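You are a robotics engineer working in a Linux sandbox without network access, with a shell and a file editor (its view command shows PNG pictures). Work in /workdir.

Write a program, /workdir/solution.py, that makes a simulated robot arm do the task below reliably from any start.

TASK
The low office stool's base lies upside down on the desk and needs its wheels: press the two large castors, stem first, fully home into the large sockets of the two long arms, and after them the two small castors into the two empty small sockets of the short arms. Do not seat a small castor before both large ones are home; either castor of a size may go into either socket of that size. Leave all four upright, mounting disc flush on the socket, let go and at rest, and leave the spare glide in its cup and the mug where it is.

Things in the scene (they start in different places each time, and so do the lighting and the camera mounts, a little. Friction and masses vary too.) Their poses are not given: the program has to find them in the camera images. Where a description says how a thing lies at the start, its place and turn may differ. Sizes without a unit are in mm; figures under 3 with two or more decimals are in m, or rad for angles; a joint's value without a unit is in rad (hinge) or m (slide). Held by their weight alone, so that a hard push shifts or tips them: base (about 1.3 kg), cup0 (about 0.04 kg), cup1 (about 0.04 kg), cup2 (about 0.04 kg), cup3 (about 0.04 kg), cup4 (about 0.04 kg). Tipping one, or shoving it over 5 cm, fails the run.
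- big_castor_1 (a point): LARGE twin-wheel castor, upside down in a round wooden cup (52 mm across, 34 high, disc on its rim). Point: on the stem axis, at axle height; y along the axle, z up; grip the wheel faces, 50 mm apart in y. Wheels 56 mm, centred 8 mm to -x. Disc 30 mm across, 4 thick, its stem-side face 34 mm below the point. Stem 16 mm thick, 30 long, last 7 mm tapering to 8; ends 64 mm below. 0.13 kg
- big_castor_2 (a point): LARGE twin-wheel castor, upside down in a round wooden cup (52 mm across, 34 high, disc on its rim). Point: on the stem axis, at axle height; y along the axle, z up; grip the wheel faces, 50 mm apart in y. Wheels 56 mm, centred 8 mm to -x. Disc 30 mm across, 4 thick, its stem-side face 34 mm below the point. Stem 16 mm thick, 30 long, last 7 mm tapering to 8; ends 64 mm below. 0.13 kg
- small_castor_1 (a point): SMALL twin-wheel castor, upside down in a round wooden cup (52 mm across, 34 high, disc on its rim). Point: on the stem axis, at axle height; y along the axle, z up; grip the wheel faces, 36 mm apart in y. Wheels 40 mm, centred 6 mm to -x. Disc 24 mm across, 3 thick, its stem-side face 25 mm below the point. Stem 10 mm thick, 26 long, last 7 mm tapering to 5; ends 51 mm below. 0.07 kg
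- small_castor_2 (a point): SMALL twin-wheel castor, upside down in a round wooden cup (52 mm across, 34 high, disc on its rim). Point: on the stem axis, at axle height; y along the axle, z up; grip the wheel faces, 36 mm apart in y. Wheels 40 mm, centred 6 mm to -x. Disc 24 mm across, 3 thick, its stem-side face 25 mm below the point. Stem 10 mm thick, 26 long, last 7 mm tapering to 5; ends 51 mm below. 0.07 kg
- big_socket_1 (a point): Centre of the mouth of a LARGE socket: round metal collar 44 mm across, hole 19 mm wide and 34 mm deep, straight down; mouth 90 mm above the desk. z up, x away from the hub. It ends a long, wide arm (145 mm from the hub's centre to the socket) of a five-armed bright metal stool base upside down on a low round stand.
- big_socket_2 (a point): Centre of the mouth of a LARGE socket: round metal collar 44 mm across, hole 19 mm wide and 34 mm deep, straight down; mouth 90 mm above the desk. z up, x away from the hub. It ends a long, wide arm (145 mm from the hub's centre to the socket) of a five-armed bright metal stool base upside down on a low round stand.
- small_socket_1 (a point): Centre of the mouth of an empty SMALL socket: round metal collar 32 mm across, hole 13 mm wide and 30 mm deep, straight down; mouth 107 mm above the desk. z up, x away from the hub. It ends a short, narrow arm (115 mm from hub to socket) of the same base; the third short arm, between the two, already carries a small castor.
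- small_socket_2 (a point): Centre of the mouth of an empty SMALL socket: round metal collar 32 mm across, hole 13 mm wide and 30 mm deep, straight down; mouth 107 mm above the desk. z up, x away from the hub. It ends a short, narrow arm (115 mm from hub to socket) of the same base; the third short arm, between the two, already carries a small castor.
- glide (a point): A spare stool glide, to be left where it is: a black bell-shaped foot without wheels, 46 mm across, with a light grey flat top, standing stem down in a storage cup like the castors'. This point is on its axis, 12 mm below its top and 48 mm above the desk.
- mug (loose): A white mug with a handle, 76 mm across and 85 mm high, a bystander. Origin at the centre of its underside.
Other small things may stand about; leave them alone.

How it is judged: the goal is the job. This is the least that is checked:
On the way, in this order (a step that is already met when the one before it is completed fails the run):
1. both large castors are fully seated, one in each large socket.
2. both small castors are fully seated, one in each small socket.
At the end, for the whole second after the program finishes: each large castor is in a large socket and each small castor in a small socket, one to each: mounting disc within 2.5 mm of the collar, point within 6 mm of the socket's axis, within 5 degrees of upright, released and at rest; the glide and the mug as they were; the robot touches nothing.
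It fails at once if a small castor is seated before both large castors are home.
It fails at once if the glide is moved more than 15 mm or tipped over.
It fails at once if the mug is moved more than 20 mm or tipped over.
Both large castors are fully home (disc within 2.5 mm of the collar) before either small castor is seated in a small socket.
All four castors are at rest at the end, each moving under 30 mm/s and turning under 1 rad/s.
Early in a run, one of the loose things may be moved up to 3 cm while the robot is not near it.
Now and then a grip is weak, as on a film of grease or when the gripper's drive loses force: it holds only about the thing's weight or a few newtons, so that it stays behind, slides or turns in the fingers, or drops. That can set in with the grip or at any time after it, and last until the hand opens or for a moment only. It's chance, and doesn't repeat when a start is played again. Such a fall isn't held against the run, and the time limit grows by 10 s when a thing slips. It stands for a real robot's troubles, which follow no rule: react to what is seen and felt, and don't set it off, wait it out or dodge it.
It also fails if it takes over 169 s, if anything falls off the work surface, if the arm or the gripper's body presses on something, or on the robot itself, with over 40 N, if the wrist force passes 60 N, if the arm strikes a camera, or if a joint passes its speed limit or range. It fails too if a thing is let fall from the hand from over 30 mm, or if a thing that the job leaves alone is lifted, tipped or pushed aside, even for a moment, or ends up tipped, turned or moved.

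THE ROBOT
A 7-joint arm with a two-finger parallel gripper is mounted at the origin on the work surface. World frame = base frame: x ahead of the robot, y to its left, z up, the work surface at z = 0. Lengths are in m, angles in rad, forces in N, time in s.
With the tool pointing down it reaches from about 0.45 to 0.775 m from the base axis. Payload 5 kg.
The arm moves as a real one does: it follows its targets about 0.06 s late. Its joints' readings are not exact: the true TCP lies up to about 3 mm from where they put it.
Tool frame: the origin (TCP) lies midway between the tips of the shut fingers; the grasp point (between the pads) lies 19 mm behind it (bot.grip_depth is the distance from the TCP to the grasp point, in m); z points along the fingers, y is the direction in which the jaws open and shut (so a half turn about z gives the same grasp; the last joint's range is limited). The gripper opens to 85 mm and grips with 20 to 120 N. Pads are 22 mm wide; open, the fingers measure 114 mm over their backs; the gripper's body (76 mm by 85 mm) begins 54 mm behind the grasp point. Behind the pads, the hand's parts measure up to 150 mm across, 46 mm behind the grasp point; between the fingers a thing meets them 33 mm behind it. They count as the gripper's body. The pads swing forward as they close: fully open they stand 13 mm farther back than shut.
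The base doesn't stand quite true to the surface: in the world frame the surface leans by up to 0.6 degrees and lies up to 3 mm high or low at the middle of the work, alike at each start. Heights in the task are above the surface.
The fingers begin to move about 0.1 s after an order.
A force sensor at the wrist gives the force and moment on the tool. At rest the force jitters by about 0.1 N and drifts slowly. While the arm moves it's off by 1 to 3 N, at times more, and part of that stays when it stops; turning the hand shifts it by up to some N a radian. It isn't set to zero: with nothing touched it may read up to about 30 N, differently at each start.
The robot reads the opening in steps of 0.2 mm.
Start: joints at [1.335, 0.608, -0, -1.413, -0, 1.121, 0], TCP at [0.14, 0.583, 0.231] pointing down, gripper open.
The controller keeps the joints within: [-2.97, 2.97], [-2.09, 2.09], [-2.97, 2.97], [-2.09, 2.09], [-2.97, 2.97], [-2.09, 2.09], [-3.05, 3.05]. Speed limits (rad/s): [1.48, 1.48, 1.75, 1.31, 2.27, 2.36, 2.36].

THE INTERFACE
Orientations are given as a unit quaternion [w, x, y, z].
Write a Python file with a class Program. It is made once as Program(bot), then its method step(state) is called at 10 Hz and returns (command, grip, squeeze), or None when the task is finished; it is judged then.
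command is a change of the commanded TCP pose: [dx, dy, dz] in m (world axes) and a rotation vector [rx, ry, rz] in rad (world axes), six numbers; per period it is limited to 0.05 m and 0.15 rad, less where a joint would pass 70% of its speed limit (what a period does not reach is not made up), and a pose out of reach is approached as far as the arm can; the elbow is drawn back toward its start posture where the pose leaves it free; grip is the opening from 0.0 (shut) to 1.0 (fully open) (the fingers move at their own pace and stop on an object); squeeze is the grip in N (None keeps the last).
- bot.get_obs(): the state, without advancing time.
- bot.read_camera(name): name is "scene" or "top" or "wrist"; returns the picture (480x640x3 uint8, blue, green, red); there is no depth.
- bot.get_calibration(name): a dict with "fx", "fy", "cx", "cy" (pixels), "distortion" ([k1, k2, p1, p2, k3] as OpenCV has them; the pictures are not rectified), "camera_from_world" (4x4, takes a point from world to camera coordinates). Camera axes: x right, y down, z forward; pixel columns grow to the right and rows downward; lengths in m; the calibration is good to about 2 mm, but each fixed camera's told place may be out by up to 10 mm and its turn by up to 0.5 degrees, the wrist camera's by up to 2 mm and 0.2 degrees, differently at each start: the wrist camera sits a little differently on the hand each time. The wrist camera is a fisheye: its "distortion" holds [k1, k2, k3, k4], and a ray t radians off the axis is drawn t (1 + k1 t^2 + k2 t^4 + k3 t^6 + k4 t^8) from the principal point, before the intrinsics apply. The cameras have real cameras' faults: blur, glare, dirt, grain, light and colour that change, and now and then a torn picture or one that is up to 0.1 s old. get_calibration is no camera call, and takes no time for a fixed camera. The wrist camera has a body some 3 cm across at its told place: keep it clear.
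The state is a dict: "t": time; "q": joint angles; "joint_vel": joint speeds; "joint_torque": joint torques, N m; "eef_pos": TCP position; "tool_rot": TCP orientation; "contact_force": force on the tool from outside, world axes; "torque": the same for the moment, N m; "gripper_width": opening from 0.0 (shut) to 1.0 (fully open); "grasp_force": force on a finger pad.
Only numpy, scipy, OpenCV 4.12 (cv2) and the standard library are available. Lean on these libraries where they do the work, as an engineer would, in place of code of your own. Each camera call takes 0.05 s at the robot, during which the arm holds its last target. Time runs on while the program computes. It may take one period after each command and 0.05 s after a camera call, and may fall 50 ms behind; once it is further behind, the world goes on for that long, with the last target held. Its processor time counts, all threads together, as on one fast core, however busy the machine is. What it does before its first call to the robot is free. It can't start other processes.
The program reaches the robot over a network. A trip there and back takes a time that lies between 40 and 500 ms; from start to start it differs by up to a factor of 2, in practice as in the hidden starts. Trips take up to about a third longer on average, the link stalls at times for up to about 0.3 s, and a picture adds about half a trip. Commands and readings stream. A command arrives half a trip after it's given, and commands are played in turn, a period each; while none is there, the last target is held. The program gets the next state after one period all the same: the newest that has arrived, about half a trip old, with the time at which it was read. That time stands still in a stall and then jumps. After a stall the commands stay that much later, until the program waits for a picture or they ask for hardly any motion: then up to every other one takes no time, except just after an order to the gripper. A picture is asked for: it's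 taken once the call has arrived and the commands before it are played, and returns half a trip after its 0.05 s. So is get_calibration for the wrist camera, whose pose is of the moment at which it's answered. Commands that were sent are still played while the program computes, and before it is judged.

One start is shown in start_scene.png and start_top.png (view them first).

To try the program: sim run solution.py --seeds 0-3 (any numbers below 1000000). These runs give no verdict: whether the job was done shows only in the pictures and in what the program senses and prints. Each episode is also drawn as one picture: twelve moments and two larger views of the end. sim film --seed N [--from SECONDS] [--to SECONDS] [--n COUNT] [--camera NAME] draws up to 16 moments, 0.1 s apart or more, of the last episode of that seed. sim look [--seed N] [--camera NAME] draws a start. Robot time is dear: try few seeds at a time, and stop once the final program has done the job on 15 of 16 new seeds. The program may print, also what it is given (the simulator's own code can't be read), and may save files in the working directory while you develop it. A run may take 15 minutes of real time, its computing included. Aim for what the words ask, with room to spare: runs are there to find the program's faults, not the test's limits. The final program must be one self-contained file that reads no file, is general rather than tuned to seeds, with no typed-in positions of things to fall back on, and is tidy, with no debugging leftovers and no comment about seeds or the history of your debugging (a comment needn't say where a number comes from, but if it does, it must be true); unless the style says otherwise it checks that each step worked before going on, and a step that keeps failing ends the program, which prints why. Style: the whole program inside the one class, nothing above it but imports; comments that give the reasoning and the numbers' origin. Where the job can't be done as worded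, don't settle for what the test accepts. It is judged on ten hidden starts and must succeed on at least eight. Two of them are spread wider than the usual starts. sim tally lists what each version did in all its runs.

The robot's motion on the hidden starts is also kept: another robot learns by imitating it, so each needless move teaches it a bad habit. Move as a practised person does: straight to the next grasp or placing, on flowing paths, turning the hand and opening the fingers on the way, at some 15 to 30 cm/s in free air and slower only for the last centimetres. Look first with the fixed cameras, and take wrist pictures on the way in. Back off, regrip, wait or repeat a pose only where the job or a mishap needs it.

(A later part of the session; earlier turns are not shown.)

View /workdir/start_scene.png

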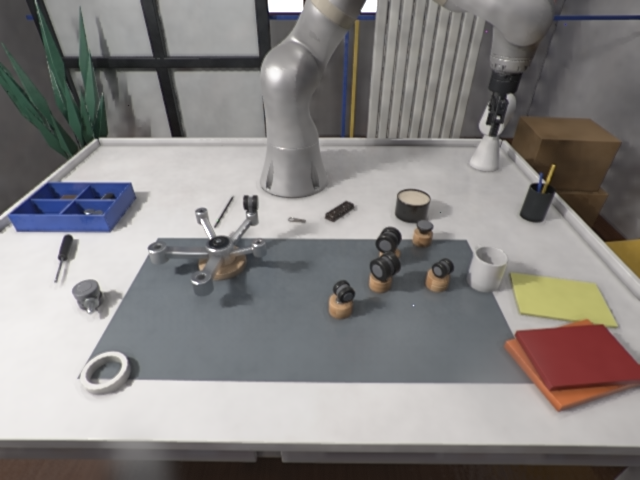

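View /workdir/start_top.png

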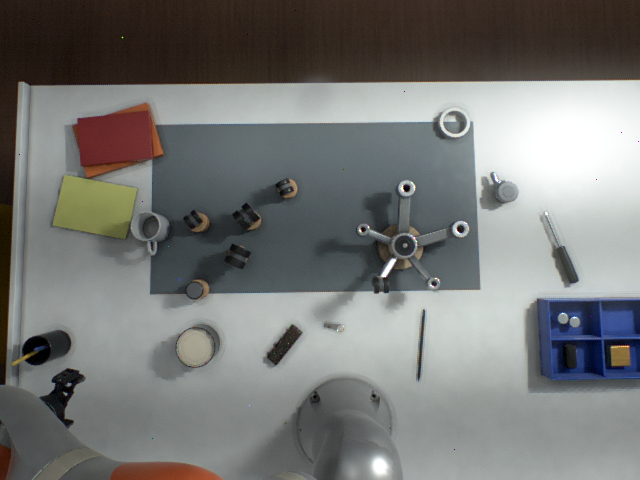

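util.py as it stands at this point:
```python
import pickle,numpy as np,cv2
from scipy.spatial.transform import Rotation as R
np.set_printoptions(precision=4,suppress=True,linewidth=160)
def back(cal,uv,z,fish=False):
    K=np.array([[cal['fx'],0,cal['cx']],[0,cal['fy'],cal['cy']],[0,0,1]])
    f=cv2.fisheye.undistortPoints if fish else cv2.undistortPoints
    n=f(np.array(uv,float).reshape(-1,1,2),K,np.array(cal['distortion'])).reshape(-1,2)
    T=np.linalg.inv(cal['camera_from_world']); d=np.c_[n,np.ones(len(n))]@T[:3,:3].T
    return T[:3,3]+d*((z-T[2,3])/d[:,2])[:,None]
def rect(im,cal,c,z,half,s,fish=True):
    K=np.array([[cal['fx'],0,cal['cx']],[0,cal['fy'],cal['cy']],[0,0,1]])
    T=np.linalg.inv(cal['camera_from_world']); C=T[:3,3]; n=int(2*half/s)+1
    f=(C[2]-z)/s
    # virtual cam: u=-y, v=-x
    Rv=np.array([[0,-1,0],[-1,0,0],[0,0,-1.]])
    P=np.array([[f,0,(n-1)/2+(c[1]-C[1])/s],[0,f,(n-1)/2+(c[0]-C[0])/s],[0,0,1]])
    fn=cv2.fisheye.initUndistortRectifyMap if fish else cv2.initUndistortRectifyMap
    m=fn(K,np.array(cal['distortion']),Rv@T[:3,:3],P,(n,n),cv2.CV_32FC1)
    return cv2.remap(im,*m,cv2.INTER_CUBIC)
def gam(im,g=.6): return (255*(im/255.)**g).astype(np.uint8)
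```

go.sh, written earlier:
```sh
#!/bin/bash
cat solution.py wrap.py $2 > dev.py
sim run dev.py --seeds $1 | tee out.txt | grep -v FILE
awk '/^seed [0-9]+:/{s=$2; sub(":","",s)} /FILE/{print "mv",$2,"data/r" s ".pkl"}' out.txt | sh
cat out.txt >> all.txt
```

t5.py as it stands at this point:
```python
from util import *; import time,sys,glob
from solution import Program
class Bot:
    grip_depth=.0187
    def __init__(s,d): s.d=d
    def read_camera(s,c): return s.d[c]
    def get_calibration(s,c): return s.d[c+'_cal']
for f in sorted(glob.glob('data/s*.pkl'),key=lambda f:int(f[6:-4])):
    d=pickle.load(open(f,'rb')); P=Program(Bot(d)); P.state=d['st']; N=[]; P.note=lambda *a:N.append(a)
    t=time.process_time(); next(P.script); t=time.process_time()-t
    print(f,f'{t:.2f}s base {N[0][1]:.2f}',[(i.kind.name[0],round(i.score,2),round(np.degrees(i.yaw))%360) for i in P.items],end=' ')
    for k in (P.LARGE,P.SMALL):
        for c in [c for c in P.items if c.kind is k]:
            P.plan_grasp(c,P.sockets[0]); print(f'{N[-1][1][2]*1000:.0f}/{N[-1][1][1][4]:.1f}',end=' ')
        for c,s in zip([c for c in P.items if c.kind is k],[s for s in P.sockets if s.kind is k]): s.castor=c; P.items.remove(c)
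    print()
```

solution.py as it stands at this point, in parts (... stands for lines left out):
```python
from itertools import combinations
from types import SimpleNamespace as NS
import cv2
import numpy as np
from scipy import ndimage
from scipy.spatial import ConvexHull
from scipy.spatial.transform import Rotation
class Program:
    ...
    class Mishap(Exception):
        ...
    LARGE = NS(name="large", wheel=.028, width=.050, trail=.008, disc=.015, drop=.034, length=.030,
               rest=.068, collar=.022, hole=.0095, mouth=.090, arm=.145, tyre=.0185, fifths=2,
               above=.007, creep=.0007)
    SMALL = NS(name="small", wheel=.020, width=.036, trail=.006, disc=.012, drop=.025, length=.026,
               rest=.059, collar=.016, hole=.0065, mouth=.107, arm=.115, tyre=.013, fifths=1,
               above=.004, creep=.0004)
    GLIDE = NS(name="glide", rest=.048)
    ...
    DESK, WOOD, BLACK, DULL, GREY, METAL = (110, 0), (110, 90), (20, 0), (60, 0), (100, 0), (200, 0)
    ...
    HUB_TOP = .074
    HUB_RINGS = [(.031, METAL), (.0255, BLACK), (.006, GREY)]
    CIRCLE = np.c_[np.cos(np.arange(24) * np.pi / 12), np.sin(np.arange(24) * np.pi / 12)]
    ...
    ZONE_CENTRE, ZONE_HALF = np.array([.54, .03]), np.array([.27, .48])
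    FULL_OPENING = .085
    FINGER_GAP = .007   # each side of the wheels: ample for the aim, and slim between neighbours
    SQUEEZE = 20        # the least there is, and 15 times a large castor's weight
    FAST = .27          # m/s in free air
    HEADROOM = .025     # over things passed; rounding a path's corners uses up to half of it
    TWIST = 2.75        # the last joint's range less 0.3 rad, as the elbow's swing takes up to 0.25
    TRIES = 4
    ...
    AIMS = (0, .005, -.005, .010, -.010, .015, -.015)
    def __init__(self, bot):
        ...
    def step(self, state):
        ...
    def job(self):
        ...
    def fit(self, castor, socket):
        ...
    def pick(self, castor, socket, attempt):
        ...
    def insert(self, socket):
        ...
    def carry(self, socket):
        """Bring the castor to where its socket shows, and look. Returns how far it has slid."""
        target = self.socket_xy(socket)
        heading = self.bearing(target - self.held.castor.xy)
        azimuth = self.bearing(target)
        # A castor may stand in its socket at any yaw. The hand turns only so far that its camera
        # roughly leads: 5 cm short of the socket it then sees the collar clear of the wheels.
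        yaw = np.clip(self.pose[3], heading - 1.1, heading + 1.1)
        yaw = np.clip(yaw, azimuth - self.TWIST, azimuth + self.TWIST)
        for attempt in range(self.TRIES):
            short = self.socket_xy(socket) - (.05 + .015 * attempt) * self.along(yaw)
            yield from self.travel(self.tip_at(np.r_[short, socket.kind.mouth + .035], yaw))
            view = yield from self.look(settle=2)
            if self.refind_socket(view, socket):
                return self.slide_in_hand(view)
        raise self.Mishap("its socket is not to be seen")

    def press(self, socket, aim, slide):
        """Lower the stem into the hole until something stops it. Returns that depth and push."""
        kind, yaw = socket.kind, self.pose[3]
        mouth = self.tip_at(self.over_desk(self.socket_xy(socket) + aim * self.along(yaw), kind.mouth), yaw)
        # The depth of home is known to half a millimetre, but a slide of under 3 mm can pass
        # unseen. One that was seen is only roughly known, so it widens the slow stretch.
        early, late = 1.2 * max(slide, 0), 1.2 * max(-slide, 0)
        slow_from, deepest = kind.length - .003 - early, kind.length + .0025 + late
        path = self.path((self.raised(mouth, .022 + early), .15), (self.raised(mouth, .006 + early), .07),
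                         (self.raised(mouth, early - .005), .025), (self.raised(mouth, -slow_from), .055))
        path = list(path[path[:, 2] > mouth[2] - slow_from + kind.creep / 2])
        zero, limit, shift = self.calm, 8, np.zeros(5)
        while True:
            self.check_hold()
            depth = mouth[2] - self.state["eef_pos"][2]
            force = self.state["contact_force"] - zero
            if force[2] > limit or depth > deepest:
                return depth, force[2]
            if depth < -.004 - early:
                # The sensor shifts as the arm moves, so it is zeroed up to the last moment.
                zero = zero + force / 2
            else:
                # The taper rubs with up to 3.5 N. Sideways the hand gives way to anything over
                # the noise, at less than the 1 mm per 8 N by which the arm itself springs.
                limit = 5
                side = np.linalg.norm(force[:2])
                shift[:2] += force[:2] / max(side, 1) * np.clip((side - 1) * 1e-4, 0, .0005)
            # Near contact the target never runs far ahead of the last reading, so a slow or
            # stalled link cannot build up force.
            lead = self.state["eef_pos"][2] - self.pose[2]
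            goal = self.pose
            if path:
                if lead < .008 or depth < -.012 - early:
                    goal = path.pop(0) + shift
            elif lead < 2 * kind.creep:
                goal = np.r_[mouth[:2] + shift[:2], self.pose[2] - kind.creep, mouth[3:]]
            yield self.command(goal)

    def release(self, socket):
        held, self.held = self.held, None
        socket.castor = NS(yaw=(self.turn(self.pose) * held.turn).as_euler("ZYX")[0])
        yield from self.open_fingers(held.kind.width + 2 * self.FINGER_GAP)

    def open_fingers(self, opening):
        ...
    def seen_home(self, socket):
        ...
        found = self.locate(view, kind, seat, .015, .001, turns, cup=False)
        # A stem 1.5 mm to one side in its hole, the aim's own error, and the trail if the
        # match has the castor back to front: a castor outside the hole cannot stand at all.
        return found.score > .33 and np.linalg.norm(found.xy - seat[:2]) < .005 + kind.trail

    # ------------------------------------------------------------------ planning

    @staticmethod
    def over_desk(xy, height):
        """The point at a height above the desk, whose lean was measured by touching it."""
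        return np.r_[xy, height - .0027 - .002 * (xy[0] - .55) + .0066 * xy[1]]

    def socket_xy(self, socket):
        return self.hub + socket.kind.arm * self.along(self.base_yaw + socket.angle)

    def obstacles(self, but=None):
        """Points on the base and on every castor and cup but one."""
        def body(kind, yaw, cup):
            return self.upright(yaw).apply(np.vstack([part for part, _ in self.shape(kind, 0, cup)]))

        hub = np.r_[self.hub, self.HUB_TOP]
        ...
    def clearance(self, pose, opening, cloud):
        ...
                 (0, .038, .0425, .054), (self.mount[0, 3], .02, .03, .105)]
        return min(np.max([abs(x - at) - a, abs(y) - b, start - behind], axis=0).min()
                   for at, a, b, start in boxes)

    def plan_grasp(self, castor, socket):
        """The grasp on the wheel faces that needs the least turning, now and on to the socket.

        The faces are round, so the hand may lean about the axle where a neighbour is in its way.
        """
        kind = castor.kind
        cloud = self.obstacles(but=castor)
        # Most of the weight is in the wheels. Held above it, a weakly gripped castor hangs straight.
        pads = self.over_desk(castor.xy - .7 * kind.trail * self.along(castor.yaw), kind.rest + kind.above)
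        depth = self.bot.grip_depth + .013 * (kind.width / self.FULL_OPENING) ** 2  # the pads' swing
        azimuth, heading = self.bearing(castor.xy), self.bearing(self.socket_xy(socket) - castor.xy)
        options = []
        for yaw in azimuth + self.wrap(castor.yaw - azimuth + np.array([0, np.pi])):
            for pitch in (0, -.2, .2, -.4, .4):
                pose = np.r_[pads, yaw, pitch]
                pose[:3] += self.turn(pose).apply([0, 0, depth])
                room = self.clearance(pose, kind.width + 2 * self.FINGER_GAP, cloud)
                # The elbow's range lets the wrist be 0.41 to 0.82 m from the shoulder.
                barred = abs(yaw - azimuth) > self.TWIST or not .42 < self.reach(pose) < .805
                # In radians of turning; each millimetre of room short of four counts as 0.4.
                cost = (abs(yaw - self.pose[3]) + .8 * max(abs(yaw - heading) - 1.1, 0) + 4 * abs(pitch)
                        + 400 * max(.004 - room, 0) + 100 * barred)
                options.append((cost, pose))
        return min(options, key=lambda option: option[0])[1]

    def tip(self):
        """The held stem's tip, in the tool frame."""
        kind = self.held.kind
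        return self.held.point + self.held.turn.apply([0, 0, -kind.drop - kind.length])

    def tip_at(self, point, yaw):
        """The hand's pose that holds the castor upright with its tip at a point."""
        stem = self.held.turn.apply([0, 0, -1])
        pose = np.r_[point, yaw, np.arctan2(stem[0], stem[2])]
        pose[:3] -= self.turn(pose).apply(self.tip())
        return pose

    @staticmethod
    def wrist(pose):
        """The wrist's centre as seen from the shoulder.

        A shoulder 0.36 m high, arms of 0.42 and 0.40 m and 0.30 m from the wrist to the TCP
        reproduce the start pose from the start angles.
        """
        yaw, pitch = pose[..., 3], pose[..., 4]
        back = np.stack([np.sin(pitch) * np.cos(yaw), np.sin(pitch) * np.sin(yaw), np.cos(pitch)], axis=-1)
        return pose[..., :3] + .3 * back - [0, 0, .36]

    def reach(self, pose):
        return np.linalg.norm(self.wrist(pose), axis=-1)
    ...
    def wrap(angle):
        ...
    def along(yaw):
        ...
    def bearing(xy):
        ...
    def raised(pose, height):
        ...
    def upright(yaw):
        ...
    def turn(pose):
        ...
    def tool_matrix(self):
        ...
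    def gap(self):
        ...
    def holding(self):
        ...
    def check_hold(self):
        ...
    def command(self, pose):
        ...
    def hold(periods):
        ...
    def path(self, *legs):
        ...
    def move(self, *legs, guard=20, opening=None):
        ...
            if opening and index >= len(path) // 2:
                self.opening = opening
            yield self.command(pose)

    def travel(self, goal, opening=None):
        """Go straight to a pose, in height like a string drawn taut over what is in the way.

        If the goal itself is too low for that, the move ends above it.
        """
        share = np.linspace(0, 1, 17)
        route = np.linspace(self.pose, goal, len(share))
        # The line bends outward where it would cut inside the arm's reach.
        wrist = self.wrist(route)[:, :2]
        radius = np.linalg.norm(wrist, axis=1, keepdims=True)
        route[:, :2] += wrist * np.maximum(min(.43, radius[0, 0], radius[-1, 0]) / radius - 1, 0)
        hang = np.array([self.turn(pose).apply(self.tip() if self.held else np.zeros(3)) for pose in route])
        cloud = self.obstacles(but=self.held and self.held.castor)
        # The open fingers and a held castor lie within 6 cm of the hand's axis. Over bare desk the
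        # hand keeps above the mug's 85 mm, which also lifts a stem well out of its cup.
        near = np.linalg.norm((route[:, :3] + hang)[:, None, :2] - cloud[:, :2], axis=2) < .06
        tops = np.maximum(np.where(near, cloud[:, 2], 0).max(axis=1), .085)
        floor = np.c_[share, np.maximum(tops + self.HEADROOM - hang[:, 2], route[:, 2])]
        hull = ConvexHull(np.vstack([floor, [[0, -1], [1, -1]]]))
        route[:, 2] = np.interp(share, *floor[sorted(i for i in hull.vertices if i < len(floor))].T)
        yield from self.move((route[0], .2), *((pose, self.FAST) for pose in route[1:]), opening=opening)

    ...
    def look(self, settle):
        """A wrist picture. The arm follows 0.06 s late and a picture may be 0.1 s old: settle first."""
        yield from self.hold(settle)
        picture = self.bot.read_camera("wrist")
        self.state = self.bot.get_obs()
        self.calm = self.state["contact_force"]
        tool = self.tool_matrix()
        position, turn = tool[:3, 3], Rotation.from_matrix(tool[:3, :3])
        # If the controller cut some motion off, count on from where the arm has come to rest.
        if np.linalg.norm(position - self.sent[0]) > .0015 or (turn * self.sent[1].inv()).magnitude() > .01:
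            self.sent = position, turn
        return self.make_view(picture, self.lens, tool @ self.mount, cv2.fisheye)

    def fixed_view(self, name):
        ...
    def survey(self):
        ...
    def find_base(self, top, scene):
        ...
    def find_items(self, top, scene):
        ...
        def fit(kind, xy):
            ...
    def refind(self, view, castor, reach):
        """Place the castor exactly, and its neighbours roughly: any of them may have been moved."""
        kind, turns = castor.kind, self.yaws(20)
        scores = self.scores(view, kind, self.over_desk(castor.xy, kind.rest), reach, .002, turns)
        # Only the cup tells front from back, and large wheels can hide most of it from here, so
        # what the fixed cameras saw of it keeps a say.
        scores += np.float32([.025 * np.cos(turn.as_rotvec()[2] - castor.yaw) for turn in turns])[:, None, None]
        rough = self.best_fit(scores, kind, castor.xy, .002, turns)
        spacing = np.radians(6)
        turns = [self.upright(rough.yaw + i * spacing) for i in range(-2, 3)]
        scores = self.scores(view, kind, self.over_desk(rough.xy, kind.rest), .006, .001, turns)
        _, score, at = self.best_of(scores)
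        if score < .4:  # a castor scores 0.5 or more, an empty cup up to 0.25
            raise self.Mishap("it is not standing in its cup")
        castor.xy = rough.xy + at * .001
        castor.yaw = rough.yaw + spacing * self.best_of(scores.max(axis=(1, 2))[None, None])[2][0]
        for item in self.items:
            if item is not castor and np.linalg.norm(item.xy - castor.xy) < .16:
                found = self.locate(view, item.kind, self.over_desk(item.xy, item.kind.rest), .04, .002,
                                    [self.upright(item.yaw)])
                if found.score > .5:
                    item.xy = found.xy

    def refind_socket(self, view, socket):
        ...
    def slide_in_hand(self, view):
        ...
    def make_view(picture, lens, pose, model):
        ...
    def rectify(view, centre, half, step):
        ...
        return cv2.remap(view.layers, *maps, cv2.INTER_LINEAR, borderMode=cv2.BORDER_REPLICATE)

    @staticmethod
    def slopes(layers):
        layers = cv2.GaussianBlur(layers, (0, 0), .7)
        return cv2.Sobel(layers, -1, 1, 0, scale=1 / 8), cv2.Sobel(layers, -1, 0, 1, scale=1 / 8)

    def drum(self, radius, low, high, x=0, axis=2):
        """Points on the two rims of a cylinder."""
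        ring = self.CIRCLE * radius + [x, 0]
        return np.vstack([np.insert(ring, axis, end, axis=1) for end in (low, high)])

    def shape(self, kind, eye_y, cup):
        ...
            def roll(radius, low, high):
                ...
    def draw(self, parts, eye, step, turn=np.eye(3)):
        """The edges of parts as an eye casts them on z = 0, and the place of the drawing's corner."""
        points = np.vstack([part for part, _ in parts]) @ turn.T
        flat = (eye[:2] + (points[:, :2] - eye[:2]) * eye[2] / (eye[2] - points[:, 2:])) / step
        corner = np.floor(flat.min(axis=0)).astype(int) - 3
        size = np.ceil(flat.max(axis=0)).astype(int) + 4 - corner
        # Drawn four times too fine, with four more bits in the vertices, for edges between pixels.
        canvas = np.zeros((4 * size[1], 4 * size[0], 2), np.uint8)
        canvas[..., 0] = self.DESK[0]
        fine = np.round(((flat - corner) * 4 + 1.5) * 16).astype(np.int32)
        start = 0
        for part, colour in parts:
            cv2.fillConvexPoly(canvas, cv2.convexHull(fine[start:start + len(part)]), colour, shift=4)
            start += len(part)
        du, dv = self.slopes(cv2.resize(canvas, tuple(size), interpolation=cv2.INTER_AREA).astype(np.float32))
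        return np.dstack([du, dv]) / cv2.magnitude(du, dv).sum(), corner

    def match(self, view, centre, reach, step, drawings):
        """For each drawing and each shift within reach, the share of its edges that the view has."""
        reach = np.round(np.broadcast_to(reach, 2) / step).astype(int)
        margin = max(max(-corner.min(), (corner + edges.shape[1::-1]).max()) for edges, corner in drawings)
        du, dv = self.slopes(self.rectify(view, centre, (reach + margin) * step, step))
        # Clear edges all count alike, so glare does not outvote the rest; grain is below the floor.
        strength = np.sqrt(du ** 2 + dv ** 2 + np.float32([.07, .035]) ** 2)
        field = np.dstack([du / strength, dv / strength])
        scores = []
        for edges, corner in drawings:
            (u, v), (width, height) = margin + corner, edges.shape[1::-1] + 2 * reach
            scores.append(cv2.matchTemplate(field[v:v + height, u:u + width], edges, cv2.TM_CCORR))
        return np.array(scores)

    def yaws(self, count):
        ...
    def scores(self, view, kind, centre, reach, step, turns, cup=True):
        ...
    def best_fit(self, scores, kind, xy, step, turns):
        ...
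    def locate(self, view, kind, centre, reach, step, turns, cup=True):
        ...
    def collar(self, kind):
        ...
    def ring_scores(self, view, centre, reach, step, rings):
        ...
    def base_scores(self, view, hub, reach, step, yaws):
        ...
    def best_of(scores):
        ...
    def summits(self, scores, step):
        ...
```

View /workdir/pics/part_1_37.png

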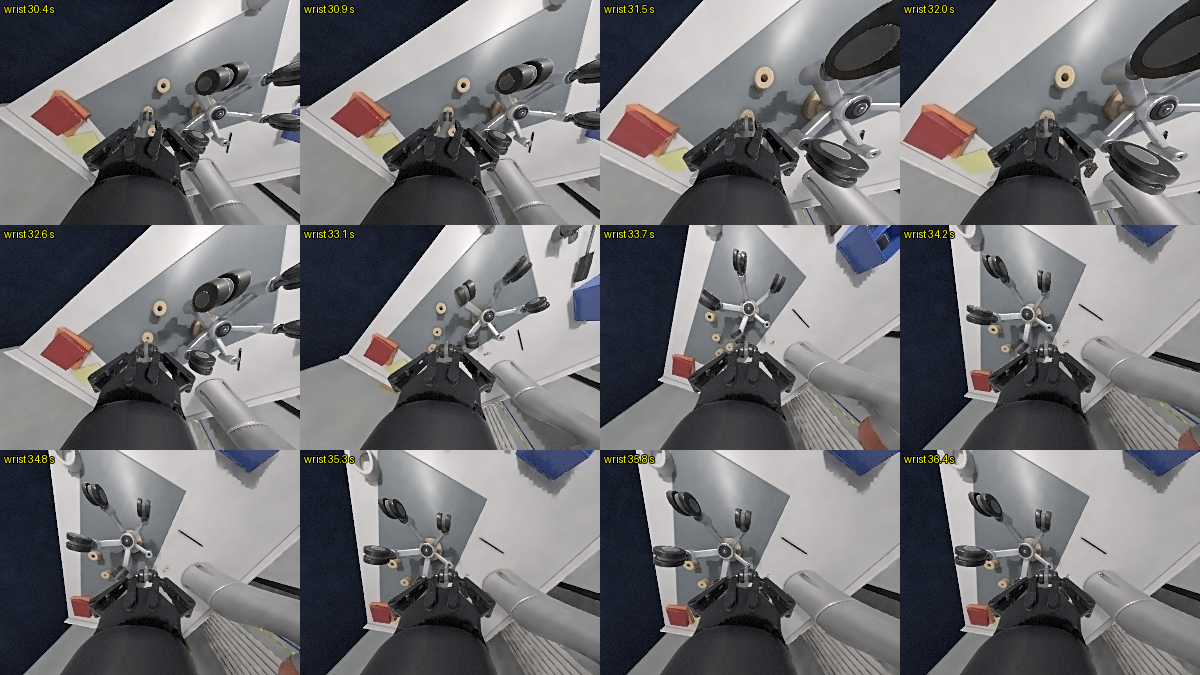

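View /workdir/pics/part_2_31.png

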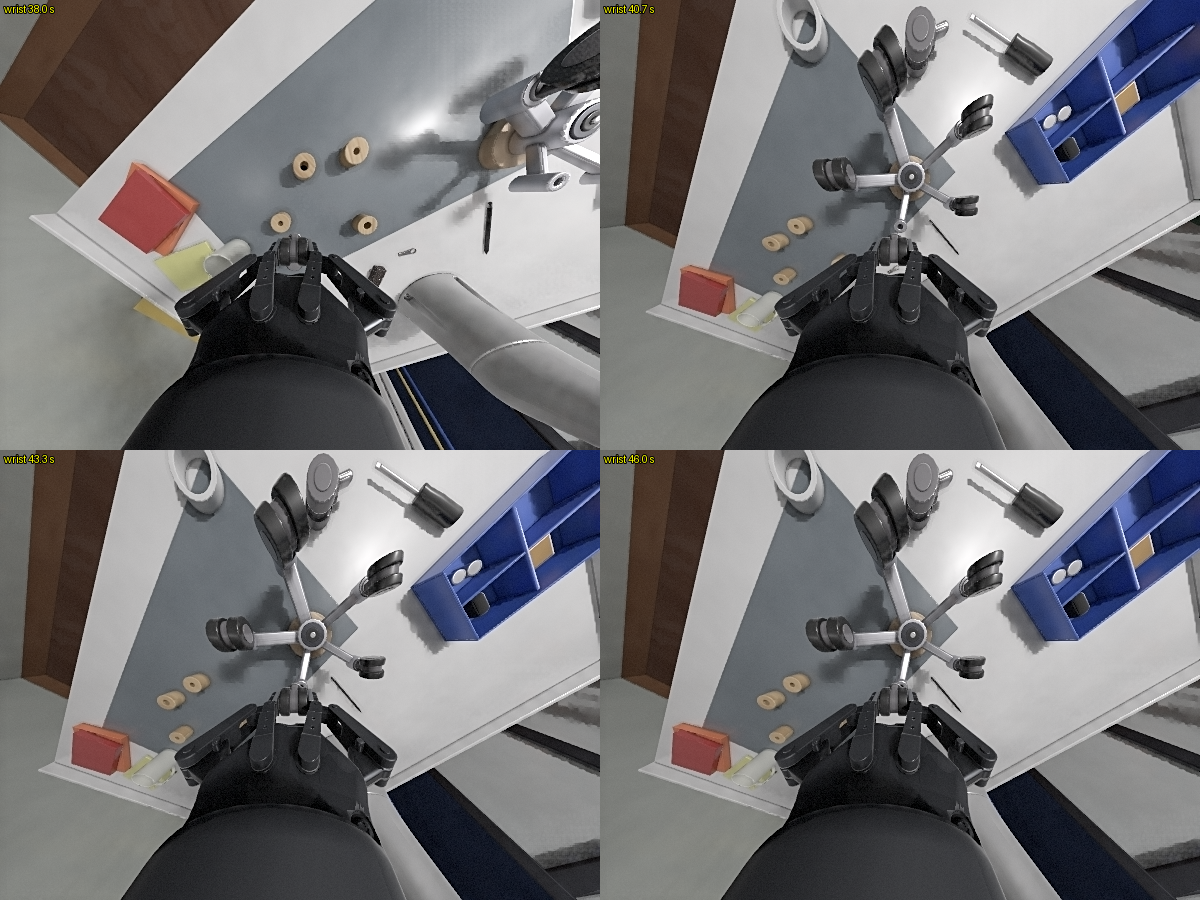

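```bash
cd /workdir; cat > t8.py <<'E'
from util import *; from solution import *; import glob
class Q(Program):
    w=0; floor=.07
    def match(self, view, centre, reach, step, drawings):
        reach = np.round(np.broadcast_to(reach, 2) / step).astype(int)
        margin = max(max(-corner.min(), (corner + edges.shape[1::-1]).max()) for edges, corner in drawings)
        du, dv = self.slopes(self.rectify(view, centre, (reach + margin) * step, step))
        strength = np.sqrt(du ** 2 + dv ** 2 + np.float32([self.floor, .035]) ** 2)
        field = np.dstack([du / strength, dv / strength])
        def dbl(f):
            a,b=f[...,0],f[...,2]; m=np.hypot(a,b)+1e-9; return np.dstack([(a*a-b*b)/m,2*a*b/m]).astype(np.float32)
        f2=dbl(field); scores = []
        for edges, corner in drawings:
            (u, v), (width, height) = margin + corner, edges.shape[1::-1] + 2 * reach
            scores.append(cv2.matchTemplate(field[v:v + height, u:u + width], edges*np.float32([1-self.w,1,1-self.w,1]), cv2.TM_CCORR)+self.w*cv2.matchTemplate(f2[v:v + height, u:u + width], dbl(edges), cv2.TM_CCORR))
        return np.array(scores)
P=Q(None); cases=[]
for f in sorted(glob.glob('data/r[0-9]*.pkl')):
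    d=pickle.load(open(f,'rb'))
    if len(d)!=3: continue
    log,pics,_=d; last=0
    for (a,b) in zip(log,log[1:]):
        if b[2]==0 and a[2]>0:
            kind=P.LARGE if a[2]>.06 else P.SMALL
            ps=[p for p in pics if b[0]['t']-(4 if 'r34' in f else 2.2)<p[0]<b[0]['t'] and len(p[2]['distortion'])==4 and p[3]['gripper_width']*.085>kind.width+.01]
            for p in ps: cases.append((f,P.make_view(p[1],p[2],np.linalg.inv(p[2]['camera_from_world']),cv2.fisheye),kind,b[1][:2],b[1][3]))
print(len(cases)); flips={}; pos={}
for w,fl in [(0,.07),(0,.04),(.3,.07),(.5,.07),(.5,.04),(.7,.05)]:
    P.w=w;P.floor=fl; out=[]
    for i,(f,v,k,xy,y) in enumerate(cases):
        T=[P.upright(y+j*np.pi/10) for j in range(20)]
        m=P.scores(v,k,P.over_desk(xy,k.rest),.05,.002,T); c=m[:,19:32,19:32].max(axis=(1,2))
        fl_=flips.setdefault(i,0 if c[0]>c[10] else 10)
        mm=m.copy(); mm[:,14:37,14:37]=0
        _,s,at=P.best_of(P.scores(v,k,P.over_desk(xy,k.rest),.012,.001,[T[fl_]]))
        out.append((c[fl_],s,mm.max(),c[fl_]-mm.max(),c[fl_]-c[10-fl_],c[fl_]-np.delete(c,[0,1,19,9,10,11]).max(),np.linalg.norm(at-pos.setdefault(i,at))))
    o=np.array(out); print(w,fl,'min',o.min(0).round(2),'p5',np.percentile(o,5,axis=0).round(2),'med',np.median(o,0).round(2),'max',o.max(0).round(2))
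E
python3 t8.py
```

```text
78
0 0.07 min [ 0.14  0.1   0.2  -0.17  0.02 -0.03  0.  ] p5 [0.57 0.55 0.21 0.22 0.04 0.21 0.  ] med [0.7  0.68 0.3  0.41 0.19 0.32 0.  ] max [0.79 0.76 0.53 0.51 0.29 0.5  0.  ]
0 0.04 min [ 0.16  0.13  0.22 -0.18  0.02 -0.03  0.  ] p5 [0.65 0.62 0.24 0.22 0.04 0.23 0.01] med [0.75 0.73 0.33 0.42 0.19 0.33 0.04] max [0.85 0.83 0.59 0.54 0.29 0.52 0.87]
0.3 0.07 min [ 0.14  0.1   0.18 -0.18  0.01 -0.03  0.  ] p5 [0.56 0.56 0.2  0.24 0.05 0.26 0.01] med [0.68 0.67 0.27 0.41 0.19 0.34 0.05] max [0.77 0.76 0.49 0.51 0.3  0.51 0.65]
0.5 0.07 min [ 0.14  0.11  0.18 -0.18 -0.01 -0.04  0.  ] p5 [0.55 0.56 0.19 0.26 0.05 0.27 0.02] med [0.67 0.66 0.26 0.41 0.19 0.35 0.08] max [0.76 0.76 0.46 0.5  0.3  0.52 0.75]
0.5 0.04 min [ 0.16  0.13  0.2  -0.19 -0.   -0.03  0.  ] p5 [0.62 0.61 0.22 0.27 0.04 0.28 0.01] med [0.71 0.71 0.28 0.43 0.19 0.37 0.06] max [0.81 0.81 0.51 0.53 0.3  0.54 0.76]
0.7 0.05 min [ 0.15  0.12  0.19 -0.19 -0.03 -0.06  0.01] p5 [0.59 0.6  0.2  0.29 0.05 0.27 0.02] med [0.69 0.69 0.27 0.42 0.2  0.38 0.11] max [0.78 0.78 0.46 0.51 0.3  0.53 0.85]
```

```bash
cd /workdir; sed -i "s/^    o=np.array(out); print(w,fl.*/    o=np.array(out); print(w,fl); [print('  ',cases[i][0],cases[i][2].name,o[i].round(2)) for i in sorted(set(np.argsort(o[:,1])[:6])|set(np.argsort(o[:,4])[:3]))]/; s/for w,fl in .*/for w,fl in [(0,.07),(0,.04),(.4,.04)]:/" t8.py; python3 t8.py
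```

```text
78
0 0.07
   data/r0.pkl large [0.62 0.56 0.27 0.35 0.06 0.27 0.  ]
   data/r2.pkl large [0.59 0.52 0.29 0.3  0.21 0.38 0.  ]
   data/r34.pkl large [0.45 0.48 0.34 0.1  0.17 0.2  0.  ]
   data/r34.pkl large [0.46 0.53 0.36 0.1  0.17 0.21 0.  ]
   data/r34.pkl large [0.49 0.55 0.37 0.12 0.17 0.25 0.  ]
   data/r34.pkl large [ 0.14  0.1   0.31 -0.17  0.04 -0.03  0.  ]
   data/r36.pkl large [0.75 0.67 0.37 0.38 0.04 0.35 0.  ]
   data/r4.pkl large [0.66 0.62 0.33 0.33 0.02 0.26 0.  ]
0 0.04
   data/r0.pkl large [0.67 0.62 0.32 0.35 0.04 0.27 0.87]
   data/r2.pkl large [0.68 0.62 0.34 0.34 0.22 0.42 0.11]
   data/r21.pkl large [0.7  0.66 0.33 0.37 0.03 0.31 0.14]
   data/r34.pkl large [0.5  0.53 0.39 0.11 0.18 0.22 0.26]
   data/r34.pkl large [0.51 0.59 0.4  0.11 0.18 0.23 0.03]
   data/r34.pkl large [0.54 0.61 0.41 0.13 0.18 0.25 0.04]
   data/r34.pkl large [ 0.16  0.13  0.34 -0.18  0.06 -0.03  0.44]
   data/r36.pkl large [0.8  0.73 0.39 0.41 0.03 0.36 0.13]
   data/r4.pkl large [0.72 0.68 0.35 0.37 0.02 0.26 0.12]
0.4 0.04
   data/r0.pkl large [0.65 0.61 0.25 0.4  0.07 0.33 0.24]
   data/r2.pkl large [0.65 0.6  0.33 0.33 0.22 0.46 0.31]
   data/r21.pkl large [0.68 0.62 0.3  0.38 0.05 0.38 0.08]
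   data/r32.pkl large [0.74 0.72 0.33 0.4  0.03 0.39 0.09]
   data/r34.pkl large [0.51 0.56 0.3  0.21 0.18 0.29 0.04]
   data/r34.pkl large [0.52 0.6  0.32 0.19 0.18 0.3  0.01]
   data/r34.pkl large [ 0.16  0.13  0.35 -0.19  0.01 -0.03  0.26]
   data/r4.pkl large [0.68 0.66 0.3  0.38 0.01 0.31 0.12]
```

```bash
cd /workdir; python3 - <<'E'
s=open('solution.py').read()
def rep(a,b):
    global s
    assert s.count(a)==1,(s.count(a),a)
    s=s.replace(a,b)
# glare-tolerant matching
rep('''        return np.dstack([du, dv]) / cv2.magnitude(du, dv).sum(), corner
''','''        # Glare can make a black tyre lighter than the mat, so two fifths of the weight of the
        # brightness go to an edge's direction alone.
        weights = np.float32([.6, 1, .6, 1, .4, .4]) / cv2.magnitude(du, dv).sum()
        return self.features(du, dv) * weights, corner
''')
rep('''        strength = np.sqrt(du ** 2 + dv ** 2 + np.float32([.07, .035]) ** 2)
        field = np.dstack([du / strength, dv / strength])
''','''        strength = np.sqrt(du ** 2 + dv ** 2 + np.float32([.05, .035]) ** 2)
        field = self.features(du / strength, dv / strength)
''')
rep('''    def drum(self''','''    @staticmethod
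    def features(du, dv):
        """The slopes of both layers, then the brightness's at twice its angle, which has no sign."""
        a, b = du[..., 0], dv[..., 0]
        size = np.sqrt(a * a + b * b) + 1e-9
        return np.dstack([du, dv, (a * a - b * b) / size, 2 * a * b / size])

    def drum(self''')
rep("kind, turns = castor.kind, self.yaws(20)","kind, turns = castor.kind, self.yaws(24)")

# reach-aware planning
rep('''    TRIES = 4
''','''    # The elbow's range keeps the wrist 0.412 to 0.82 m from the shoulder; these leave a margin.
    NEAREST, FARTHEST = .42, .805
    TRIES = 4
''')
a=s.index("        target = self.socket_xy(socket)\n        heading = self.bearing(target - self.held"); b=s.index("            yield from self.travel(self.tip_at(np.r_[short")
s=s[:a]+'''        _, yaw = self.plan_seat(self.pose, self.held.castor, socket)
        for attempt in range(self.TRIES):
            # From 5 cm short of the socket the camera sees the collar clear of the wheels. A hand
            # that leans back has its camera more nearly over them, and stops shorter.
            distance = .05 + .12 * max(-self.pose[4], 0) + .015 * attempt
            short = self.socket_xy(socket) - distance * self.along(yaw)
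'''+s[b:]
rep('''        azimuth, heading = self.bearing(castor.xy), self.bearing(self.socket_xy(socket) - castor.xy)
''','''        azimuth = self.bearing(castor.xy)
''')
rep('''        The faces are round, so the hand may lean about the axle where a neighbour is in its way.
''','''        The faces are round, so the hand may lean about the axle, where a neighbour is in its way
        or where an upright hand would not reach the castor or its socket.
''')
a=s.index("                # The elbow's range lets the wrist be"); b=s.index("    def tip(self)")
s=s[:a]+'''                # In radians of turning; each millimetre of room short of four counts as 0.4.
                cost = (abs(yaw - self.pose[3]) + 4 * abs(pitch) + 400 * max(.004 - room, 0)
                        + self.strain(pose) + self.plan_seat(pose, castor, socket)[0])
                options.append((cost, pose))
        return min(options, key=lambda option: option[0])[1]

    def plan_seat(self, grasp, castor, socket):
        """The cost and the yaw of the best way to seat a castor that is held with a grasp's lean.

        A castor may stand in its socket at any yaw, so the hand turns only so far that its camera
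        roughly leads the way in.
        """
        kind, xy = socket.kind, self.socket_xy(socket)
        heading = self.bearing(xy - castor.xy)
        yaws = grasp[3] + np.arange(-50, 51) * .1
        poses = np.tile(np.r_[xy, kind.mouth + kind.drop - self.bot.grip_depth, 0, grasp[4]], (len(yaws), 1))
        poses[:, 3] = yaws
        # The pads are a little off the stem's axis; and until the wrist camera has seen the base,
        # it may be 3 cm from where the fixed cameras put it.
        margin = .006 if self.base_checked else .03
        costs = abs(yaws - grasp[3]) + 1.5 * np.maximum(abs(yaws - heading) - 1.1, 0) + self.strain(poses, margin)
        return costs.min(), yaws[costs.argmin()]

    def strain(self, pose, margin=0):
        """A cost that is nil for poses within the joints' ranges, and steep beyond."""
        reach, twist = self.reach(pose), abs(pose[..., 3] - self.bearing(self.wrist(pose).T))
        beyond = np.maximum(self.NEAREST + margin - reach, reach - self.FARTHEST + margin)
        return 1000 * np.maximum(beyond, 0) + 100 * np.maximum(twist - self.TWIST, 0)

'''+s[b:]
rep('''        If the goal itself is too low for that, the move ends above it.''','''        If the goal itself is too low for that, or for the arm's reach, the move ends above it.''')
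rep('''        floor = np.c_[share, np.maximum(tops + self.HEADROOM - hang[:, 2], route[:, 2])]
''','''        wrist = self.wrist(route)
        reaching = np.sqrt(np.maximum(self.NEAREST ** 2 - (wrist[:, :2] ** 2).sum(axis=1), 0)) - wrist[:, 2]
        floor = np.c_[share, np.maximum(tops + self.HEADROOM - hang[:, 2], route[:, 2] + np.maximum(reaching, 0))]
''')
rep('''            self.sent = position, turn
''','''            self.sent, self.pose = (position, turn), np.r_[position, self.pose[3:]]
''')
# press: no deadlock, relieve at once
a=s.index("        path = self.path((self.raised(mouth, .022"); b=s.index("    def release(")
s=s[:a]+'''        # Slowly past the mouth, where the tip may land on the collar; after one miss, slower still.
        path = self.path((self.raised(mouth, .022 + early), .15), (self.raised(mouth, .006 + early), .07),
                         (self.raised(mouth, early - .005), .01 if aim else .022),
                         (self.raised(mouth, -slow_from), .055))
        path = list(path[path[:, 2] > mouth[2] - slow_from + kind.creep / 2])
        zero, limit, shift, moved_at = self.calm, 8, np.zeros(5), self.state["t"]
        for _ in range(200):
            self.check_hold()
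            height, force = self.state["eef_pos"][2], self.state["contact_force"] - zero
            depth = mouth[2] - height
            if force[2] > limit or depth > deepest:
                # Take back the part of the way that was ordered but not yet gone.
                yield self.command(self.raised(self.pose, height - self.pose[2]))
                return depth, force[2]
            if depth < -.004 - early:
                # The sensor shifts as the arm moves, so it is zeroed up to the last moment.
                zero = zero + force / 2
            else:
                # The taper rubs with up to 3.5 N. Sideways the hand gives way to anything over
                # the noise, at less than the 1 mm per 8 N by which the arm itself springs.
                limit = 5
                side = np.linalg.norm(force[:2])
                shift[:2] += force[:2] / max(side, 1) * np.clip((side - 1) * 1e-4, 0, .0005)
            # Near contact the target does not run far ahead of the last reading, so a slow or
            # stalled link cannot build up force. A lead that stays although the readings go on
            # is only the arm's own give.
            allowed = (.008 if path else 2 * kind.creep) if depth > -.012 - early else np.inf
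            if height - self.pose[2] > allowed and self.state["t"] < moved_at + .45:
                yield from self.hold(1)
                continue
            moved_at = self.state["t"]
            creep = np.r_[mouth[:2], self.pose[2] - kind.creep, mouth[3:]]
            yield self.command((path.pop(0) if path else creep) + shift)
        raise self.Mishap("the arm does not go down to the socket")

'''+s[b:]
open('solution.py','w').write(s)
E
cat > t5.py <<'E'
from util import *; import time,sys,glob
from solution import Program
class Bot:
    grip_depth=.0187
    def __init__(s,d): s.d=d
    def read_camera(s,c): return s.d[c]
    def get_calibration(s,c): return s.d[c+'_cal']
D=[(f,pickle.load(open(f,'rb'))) for f in sorted(glob.glob('data/s*.pkl'),key=lambda f:int(f[6:-4]))]
for f in sorted(glob.glob('data/r[2-9]?.pkl')+glob.glob('data/r???.pkl')):
    p=pickle.load(open(f,'rb'))[1]; D.append((f,dict(D[0][1],top=p[0][1],top_cal=p[0][2],scene=p[1][1],scene_cal=p[1][2])))
for f,d in D:
    P=Program(Bot(d)); P.state=d['st']; L=[]; bo=P.best_of; P.best_of=lambda s:(L.append(bo(s)),L[-1])[1]
    t=time.process_time(); next(P.script); t=time.process_time()-t
    print(f,f'{t:.2f}s base {L[0][1]:.2f}',[(i.kind.name[0],round(i.score,2),round(np.degrees(i.yaw))%360) for i in P.items],[round(np.linalg.norm(P.socket_xy(s)),2).item() for s in P.sockets[:4]])
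E
python3 t5.py
```

```text
data/s0.pkl 1.52s base 0.91 [('l', 0.64, 45), ('l', 0.61, 90), ('s', 0.52, 292), ('s', 0.5, 180), ('g', 0.48, 0)] [0.71, 0.55, 0.68, 0.47]
data/s1.pkl 1.34s base 1.04 [('l', 0.6, 90), ('l', 0.54, 180), ('s', 0.65, 158), ('s', 0.59, 0), ('g', 0.48, 0)] [0.46, 0.6, 0.56, 0.71]
data/s2.pkl 1.61s base 0.89 [('l', 0.64, 225), ('l', 0.57, 135), ('s', 0.66, 45), ('s', 0.62, 45), ('g', 0.58, 0)] [0.68, 0.53, 0.66, 0.44]
data/s3.pkl 1.49s base 0.95 [('l', 0.7, 45), ('l', 0.64, 202), ('s', 0.69, 112), ('s', 0.68, 270), ('g', 0.59, 0)] [0.6, 0.71, 0.47, 0.63]
data/s4.pkl 1.25s base 0.89 [('l', 0.63, 270), ('l', 0.48, 22), ('s', 0.66, 45), ('s', 0.58, 90), ('g', 0.55, 0)] [0.7, 0.56, 0.65, 0.45]
data/s5.pkl 1.74s base 0.95 [('l', 0.62, 90), ('l', 0.52, 270), ('s', 0.68, 225), ('s', 0.66, 292), ('g', 0.4, 0)] [0.67, 0.62, 0.56, 0.46]
data/s6.pkl 1.55s base 0.82 [('l', 0.7, 337), ('l', 0.65, 202), ('s', 0.68, 135), ('s', 0.66, 292), ('g', 0.66, 0)] [0.64, 0.67, 0.48, 0.54]
data/s7.pkl 1.79s base 0.97 [('l', 0.7, 270), ('l', 0.61, 337), ('s', 0.68, 135), ('s', 0.62, 202), ('g', 0.64, 0)] [0.68, 0.6, 0.58, 0.45]
data/s8.pkl 1.29s base 0.87 [('l', 0.73, 225), ('l', 0.65, 22), ('s', 0.66, 135), ('s', 0.63, 180), ('g', 0.64, 0)] [0.49, 0.66, 0.47, 0.69]
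data/s9.pkl 1.78s base 0.88 [('l', 0.7, 225), ('l', 0.55, 112), ('s', 0.68, 45), ('s', 0.66, 180), ('g', 0.62, 0)] [0.5, 0.67, 0.47, 0.69]
data/s10.pkl 1.65s base 0.84 [('l', 0.72, 45), ('l', 0.6, 68), ('s', 0.69, 112), ('s', 0.64, 270), ('g', 0.64, 0)] [0.7, 0.6, 0.61, 0.46]
data/s11.pkl 1.58s base 0.88 [('l', 0.57, 225), ('l', 0.56, 158), ('s', 0.68, 270), ('s', 0.67, 247), ('g', 0.57, 0)] [0.68, 0.52, 0.68, 0.47]
data/s12.pkl 1.77s base 0.89 [('l', 0.56, 112), ('l', 0.55, 202), ('s', 0.61, 225), ('s', 0.51, 247), ('g', 0.58, 0)] [0.66, 0.57, 0.57, 0.43]
data/s13.pkl 1.47s base 0.92 [('l', 0.66, 247), ('l', 0.56, 0), ('s', 0.68, 180), ('s', 0.65, 68), ('g', 0.67, 0)] [0.67, 0.61, 0.56, 0.46]
data/s14.pkl 1.61s base 0.94 [('l', 0.69, 135), ('l', 0.64, 180), ('s', 0.68, 247), ('s', 0.67, 112), ('g', 0.58, 0)] [0.44, 0.61, 0.48, 0.68]
data/s15.pkl 1.58s base 1.01 [('l', 0.62, 247), ('l', 0.6, 315), ('s', 0.71, 158), ('s', 0.69, 180), ('g', 0.63, 0)] [0.66, 0.5, 0.65, 0.43]
data/r20.pkl 1.70s base 0.99 [('l', 0.62, 247), ('l', 0.62, 68), ('s', 0.63, 90), ('s', 0.62, 90), ('g', 0.59, 0)] [0.65, 0.72, 0.49, 0.6]
data/r21.pkl 1.38s base 0.85 [('l', 0.64, 22), ('l', 0.61, 90), ('s', 0.63, 45), ('s', 0.56, 158), ('g', 0.57, 0)] [0.7, 0.58, 0.64, 0.45]
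data/r22.pkl 1.69s base 0.93 [('l', 0.68, 45), ('l', 0.65, 45), ('s', 0.71, 202), ('s', 0.69, 180), ('g', 0.55, 0)] [0.55, 0.7, 0.46, 0.66]
data/r30.pkl 1.71s base 0.98 [('l', 0.65, 292), ('l', 0.6, 315), ('s', 0.66, 225), ('s', 0.6, 158), ('g', 0.65, 0)] [0.58, 0.71, 0.46, 0.65]
data/r32.pkl 1.59s base 0.97 [('l', 0.68, 22), ('l', 0.58, 0), ('s', 0.69, 112), ('s', 0.69, 202), ('g', 0.63, 0)] [0.7, 0.65, 0.57, 0.5]
data/r33.pkl 1.59s base 0.98 [('l', 0.59, 337), ('l', 0.52, 112), ('s', 0.68, 225), ('s', 0.62, 90), ('g', 0.68, 0)] [0.71, 0.62, 0.61, 0.47]
data/r34.pkl 1.56s base 0.96 [('l', 0.67, 292), ('l', 0.6, 68), ('s', 0.67, 135), ('s', 0.66, 0), ('g', 0.65, 0)] [0.55, 0.69, 0.44, 0.65]
data/r35.pkl 1.74s base 0.96 [('l', 0.65, 180), ('l', 0.59, 315), ('s', 0.7, 337), ('s', 0.67, 135), ('g', 0.61, 0)] [0.42, 0.55, 0.53, 0.67]
data/r36.pkl 1.58s base 0.95 [('l', 0.72, 45), ('l', 0.69, 225), ('s', 0.69, 180), ('s', 0.67, 247), ('g', 0.63, 0)] [0.67, 0.7, 0.52, 0.57]
```

```bash
cd /workdir; python3 - <<'E'
s=open('solution.py').read()
def rep(a,b):
    global s
    assert s.count(a)==1,(s.count(a),a)
    s=s.replace(a,b)
rep('''        # Glare can make a black tyre lighter than the mat, so two fifths of the weight of the
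        # brightness go to an edge's direction alone.
        weights = np.float32([.6, 1, .6, 1, .4, .4]) / cv2.magnitude(du, dv).sum()
        return self.features(du, dv) * weights, corner
''','''        return np.dstack([du, dv]) / cv2.magnitude(du, dv).sum(), corner
''')
rep('''        field = self.features(du / strength, dv / strength)
''','''        field = np.dstack([du / strength, dv / strength])
        if view.model is cv2.fisheye:
            # Seen from close by, glare can make a black tyre lighter than the mat. So two fifths of
            # the brightness's weight go to an edge's direction alone.
            field = self.with_unsigned(field) * np.float32([.6, 1, .6, 1, .4, .4])
            drawings = [(self.with_unsigned(edges), corner) for edges, corner in drawings]
''')
rep('''    def features(du, dv):
        """The slopes of both layers, then the brightness's at twice its angle, which has no sign."""
        a, b = du[..., 0], dv[..., 0]
        size = np.sqrt(a * a + b * b) + 1e-9
        return np.dstack([du, dv, (a * a - b * b) / size, 2 * a * b / size])
''','''    def with_unsigned(edges):
        """Edges with the brightness's slope added at twice its angle, where its sign drops out."""
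        du, dv = edges[..., 0], edges[..., 2]
        size = np.sqrt(du ** 2 + dv ** 2) + 1e-9
        return np.dstack([edges, (du ** 2 - dv ** 2) / size, 2 * du * dv / size])
''')
open('solution.py','w').write(s)
E
python3 t5.py | cut -c1-120 | head -8; for s in 31 37 34; do ./go.sh $s-$s | grep -v drawn; done
```

```text
data/s0.pkl 0.97s base 0.90 [('l', 0.69, 45), ('l', 0.65, 90), ('s', 0.54, 292), ('s', 0.54, 180), ('g', 0.49, 0)] [0.71
data/s1.pkl 0.85s base 1.07 [('l', 0.63, 90), ('l', 0.58, 180), ('s', 0.68, 158), ('s', 0.63, 0), ('g', 0.49, 0)] [0.46,
data/s2.pkl 1.06s base 0.90 [('l', 0.69, 225), ('l', 0.62, 135), ('s', 0.68, 45), ('s', 0.65, 45), ('g', 0.57, 0)] [0.68
data/s3.pkl 1.17s base 0.98 [('l', 0.74, 45), ('l', 0.69, 202), ('s', 0.71, 270), ('s', 0.71, 112), ('g', 0.6, 0)] [0.6,
data/s4.pkl 1.05s base 0.90 [('l', 0.67, 270), ('l', 0.55, 22), ('s', 0.7, 45), ('s', 0.6, 90), ('g', 0.56, 0)] [0.7, 0.
data/s5.pkl 1.30s base 0.98 [('l', 0.66, 90), ('l', 0.57, 270), ('s', 0.72, 225), ('s', 0.7, 292), ('g', 0.41, 0)] [0.67
data/s6.pkl 0.96s base 0.77 [('l', 0.74, 337), ('l', 0.69, 202), ('s', 0.72, 135), ('s', 0.7, 292), ('g', 0.68, 0)] [0.6
data/s7.pkl 1.15s base 0.99 [('l', 0.73, 270), ('l', 0.66, 337), ('s', 0.72, 158), ('s', 0.66, 202), ('g', 0.64, 0)] [0.
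seed 31: ran (47.12 s, 1.6 s of it while the program computed)
  peaks (forces smoothed over 0.04 s; joint_speed as a share of its limit): {'wrist_N': 15.99, 'joint_speed': 0.53}
  printed:
    items [('l', 0.75), ('l', 0.64), ('s', 0.69), ('s', 0.66), ('g', 0.59)]
    4.3 castor 0.68 d=[-10.43  -2.91] | ring [0.27 0.85] d=[-25.8    3.84] gf=25 | hand 0.39 [0.75 0.06] slide 0.0 | 12.7 depth 0.9 F 8.3 pitch 0.0
    16.4 castor 0.58 d=[-11.92  -5.42] | ring [0.85] d=[-0.33 -0.77] gf=22 | hand 0.55 [-0.7  -0.21] slide 0.0 | 23.2 depth 0.5 F 7.9 pitch 0.0
    25.7 castor 0.68 d=[-14.4   -4.38] | ring [0.64] d=[-5.09  2.86] gf=23 | hand 0.59 [-1.1  -2.17] slide 0.0 | 33.3 depth 0.6 F 11.8 pitch 0.0
    37.1 castor 0.75 d=[-2.52 -0.43] | ring [0.7] d=[ 4.76 -1.67] gf=23 | hand 0.65 [ 0.61 -1.84] slide 0.0 | 44.8 depth 0.4 F 10.5 pitch 0.2
    All four castors are home after 45.8 s.
1 run
seed 37: ran (40.54 s, 1.52 s of it while the program computed)
  peaks (forces smoothed over 0.04 s; joint_speed as a share of its limit): {'wrist_N': 27.96, 'joint_speed': 0.56}
  printed:
    items [('l', 0.69), ('l', 0.64), ('s', 0.7), ('s', 0.64), ('g', 0.51)]
    4.1 castor 0.58 d=[-6.41 -0.94] | ring [0.35 0.85] d=[-25.67 -11.39] gf=24 | hand 0.49 [-0.61  1.57] slide 0.0 | 10.6 depth 0.3 F 7.7 pitch -0.0
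    12.5 castor 0.70 d=[-7.97 -0.84] | ring [0.82] d=[-0.71  0.17] gf=24 | hand 0.45 [-0.5  -0.54] slide 0.0 | 19.3 depth 0.3 F 8.6 pitch 0.0
    21.3 castor 0.68 d=[-6.04  0.46] | ring [0.86] d=[-0.74 -0.41] gf=22 | hand 0.56 [ 0.15 -0.04] slide 0.0 | 28.4 depth 0.3 F 6.7 pitch 0.0
    31.0 castor 0.72 d=[-0.08 -0.55] | ring [0.85] d=[0.12 0.86] gf=23 | hand 0.54 [ 0.45 -0.1 ] slide 0.0 | 38.1 depth 0.2 F 20.0 pitch 0.2
    All four castors are home after 39.2 s.
1 run
seed 34: ran (42.08 s, 1.52 s of it while the program computed)
  peaks (forces smoothed over 0.04 s; joint_speed as a share of its limit): {'wrist_N': 28.94, 'joint_speed': 0.54}
  printed:
    items [('l', 0.71), ('l', 0.65), ('s', 0.71), ('s', 0.71), ('g', 0.67)]
    4.1 castor 0.72 d=[3.81 6.66] | ring [0.52 0.84] d=[-15.38  14.81] gf=25 | hand 0.53 [-1.03  0.63] slide 0.0 | 10.9 depth 0.3 F 7.3 pitch 0.0
    13.4 castor 0.70 d=[1.79 1.46] | ring [0.82] d=[2.52 2.94] gf=25 | hand 0.46 [-0.74 -0.64] slide 0.0 | 19.6 depth 0.3 F 9.0 pitch 0.0
    21.9 castor 0.75 d=[1.34 9.26] | ring [0.84] d=[-2.77  2.27] gf=23 | hand 0.55 [0.45 0.37] slide 0.0 | 29.1 depth 0.1 F 22.0 pitch -0.0
    31.8 castor 0.78 d=[-0.92 -0.61] | ring [0.88] d=[-3.59 -3.98] gf=23 | hand 0.64 [0.22 1.03] slide 0.0 | 39.5 depth 0.5 F 10.8 pitch 0.0
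    All four castors are home after 40.6 s.
1 run
```

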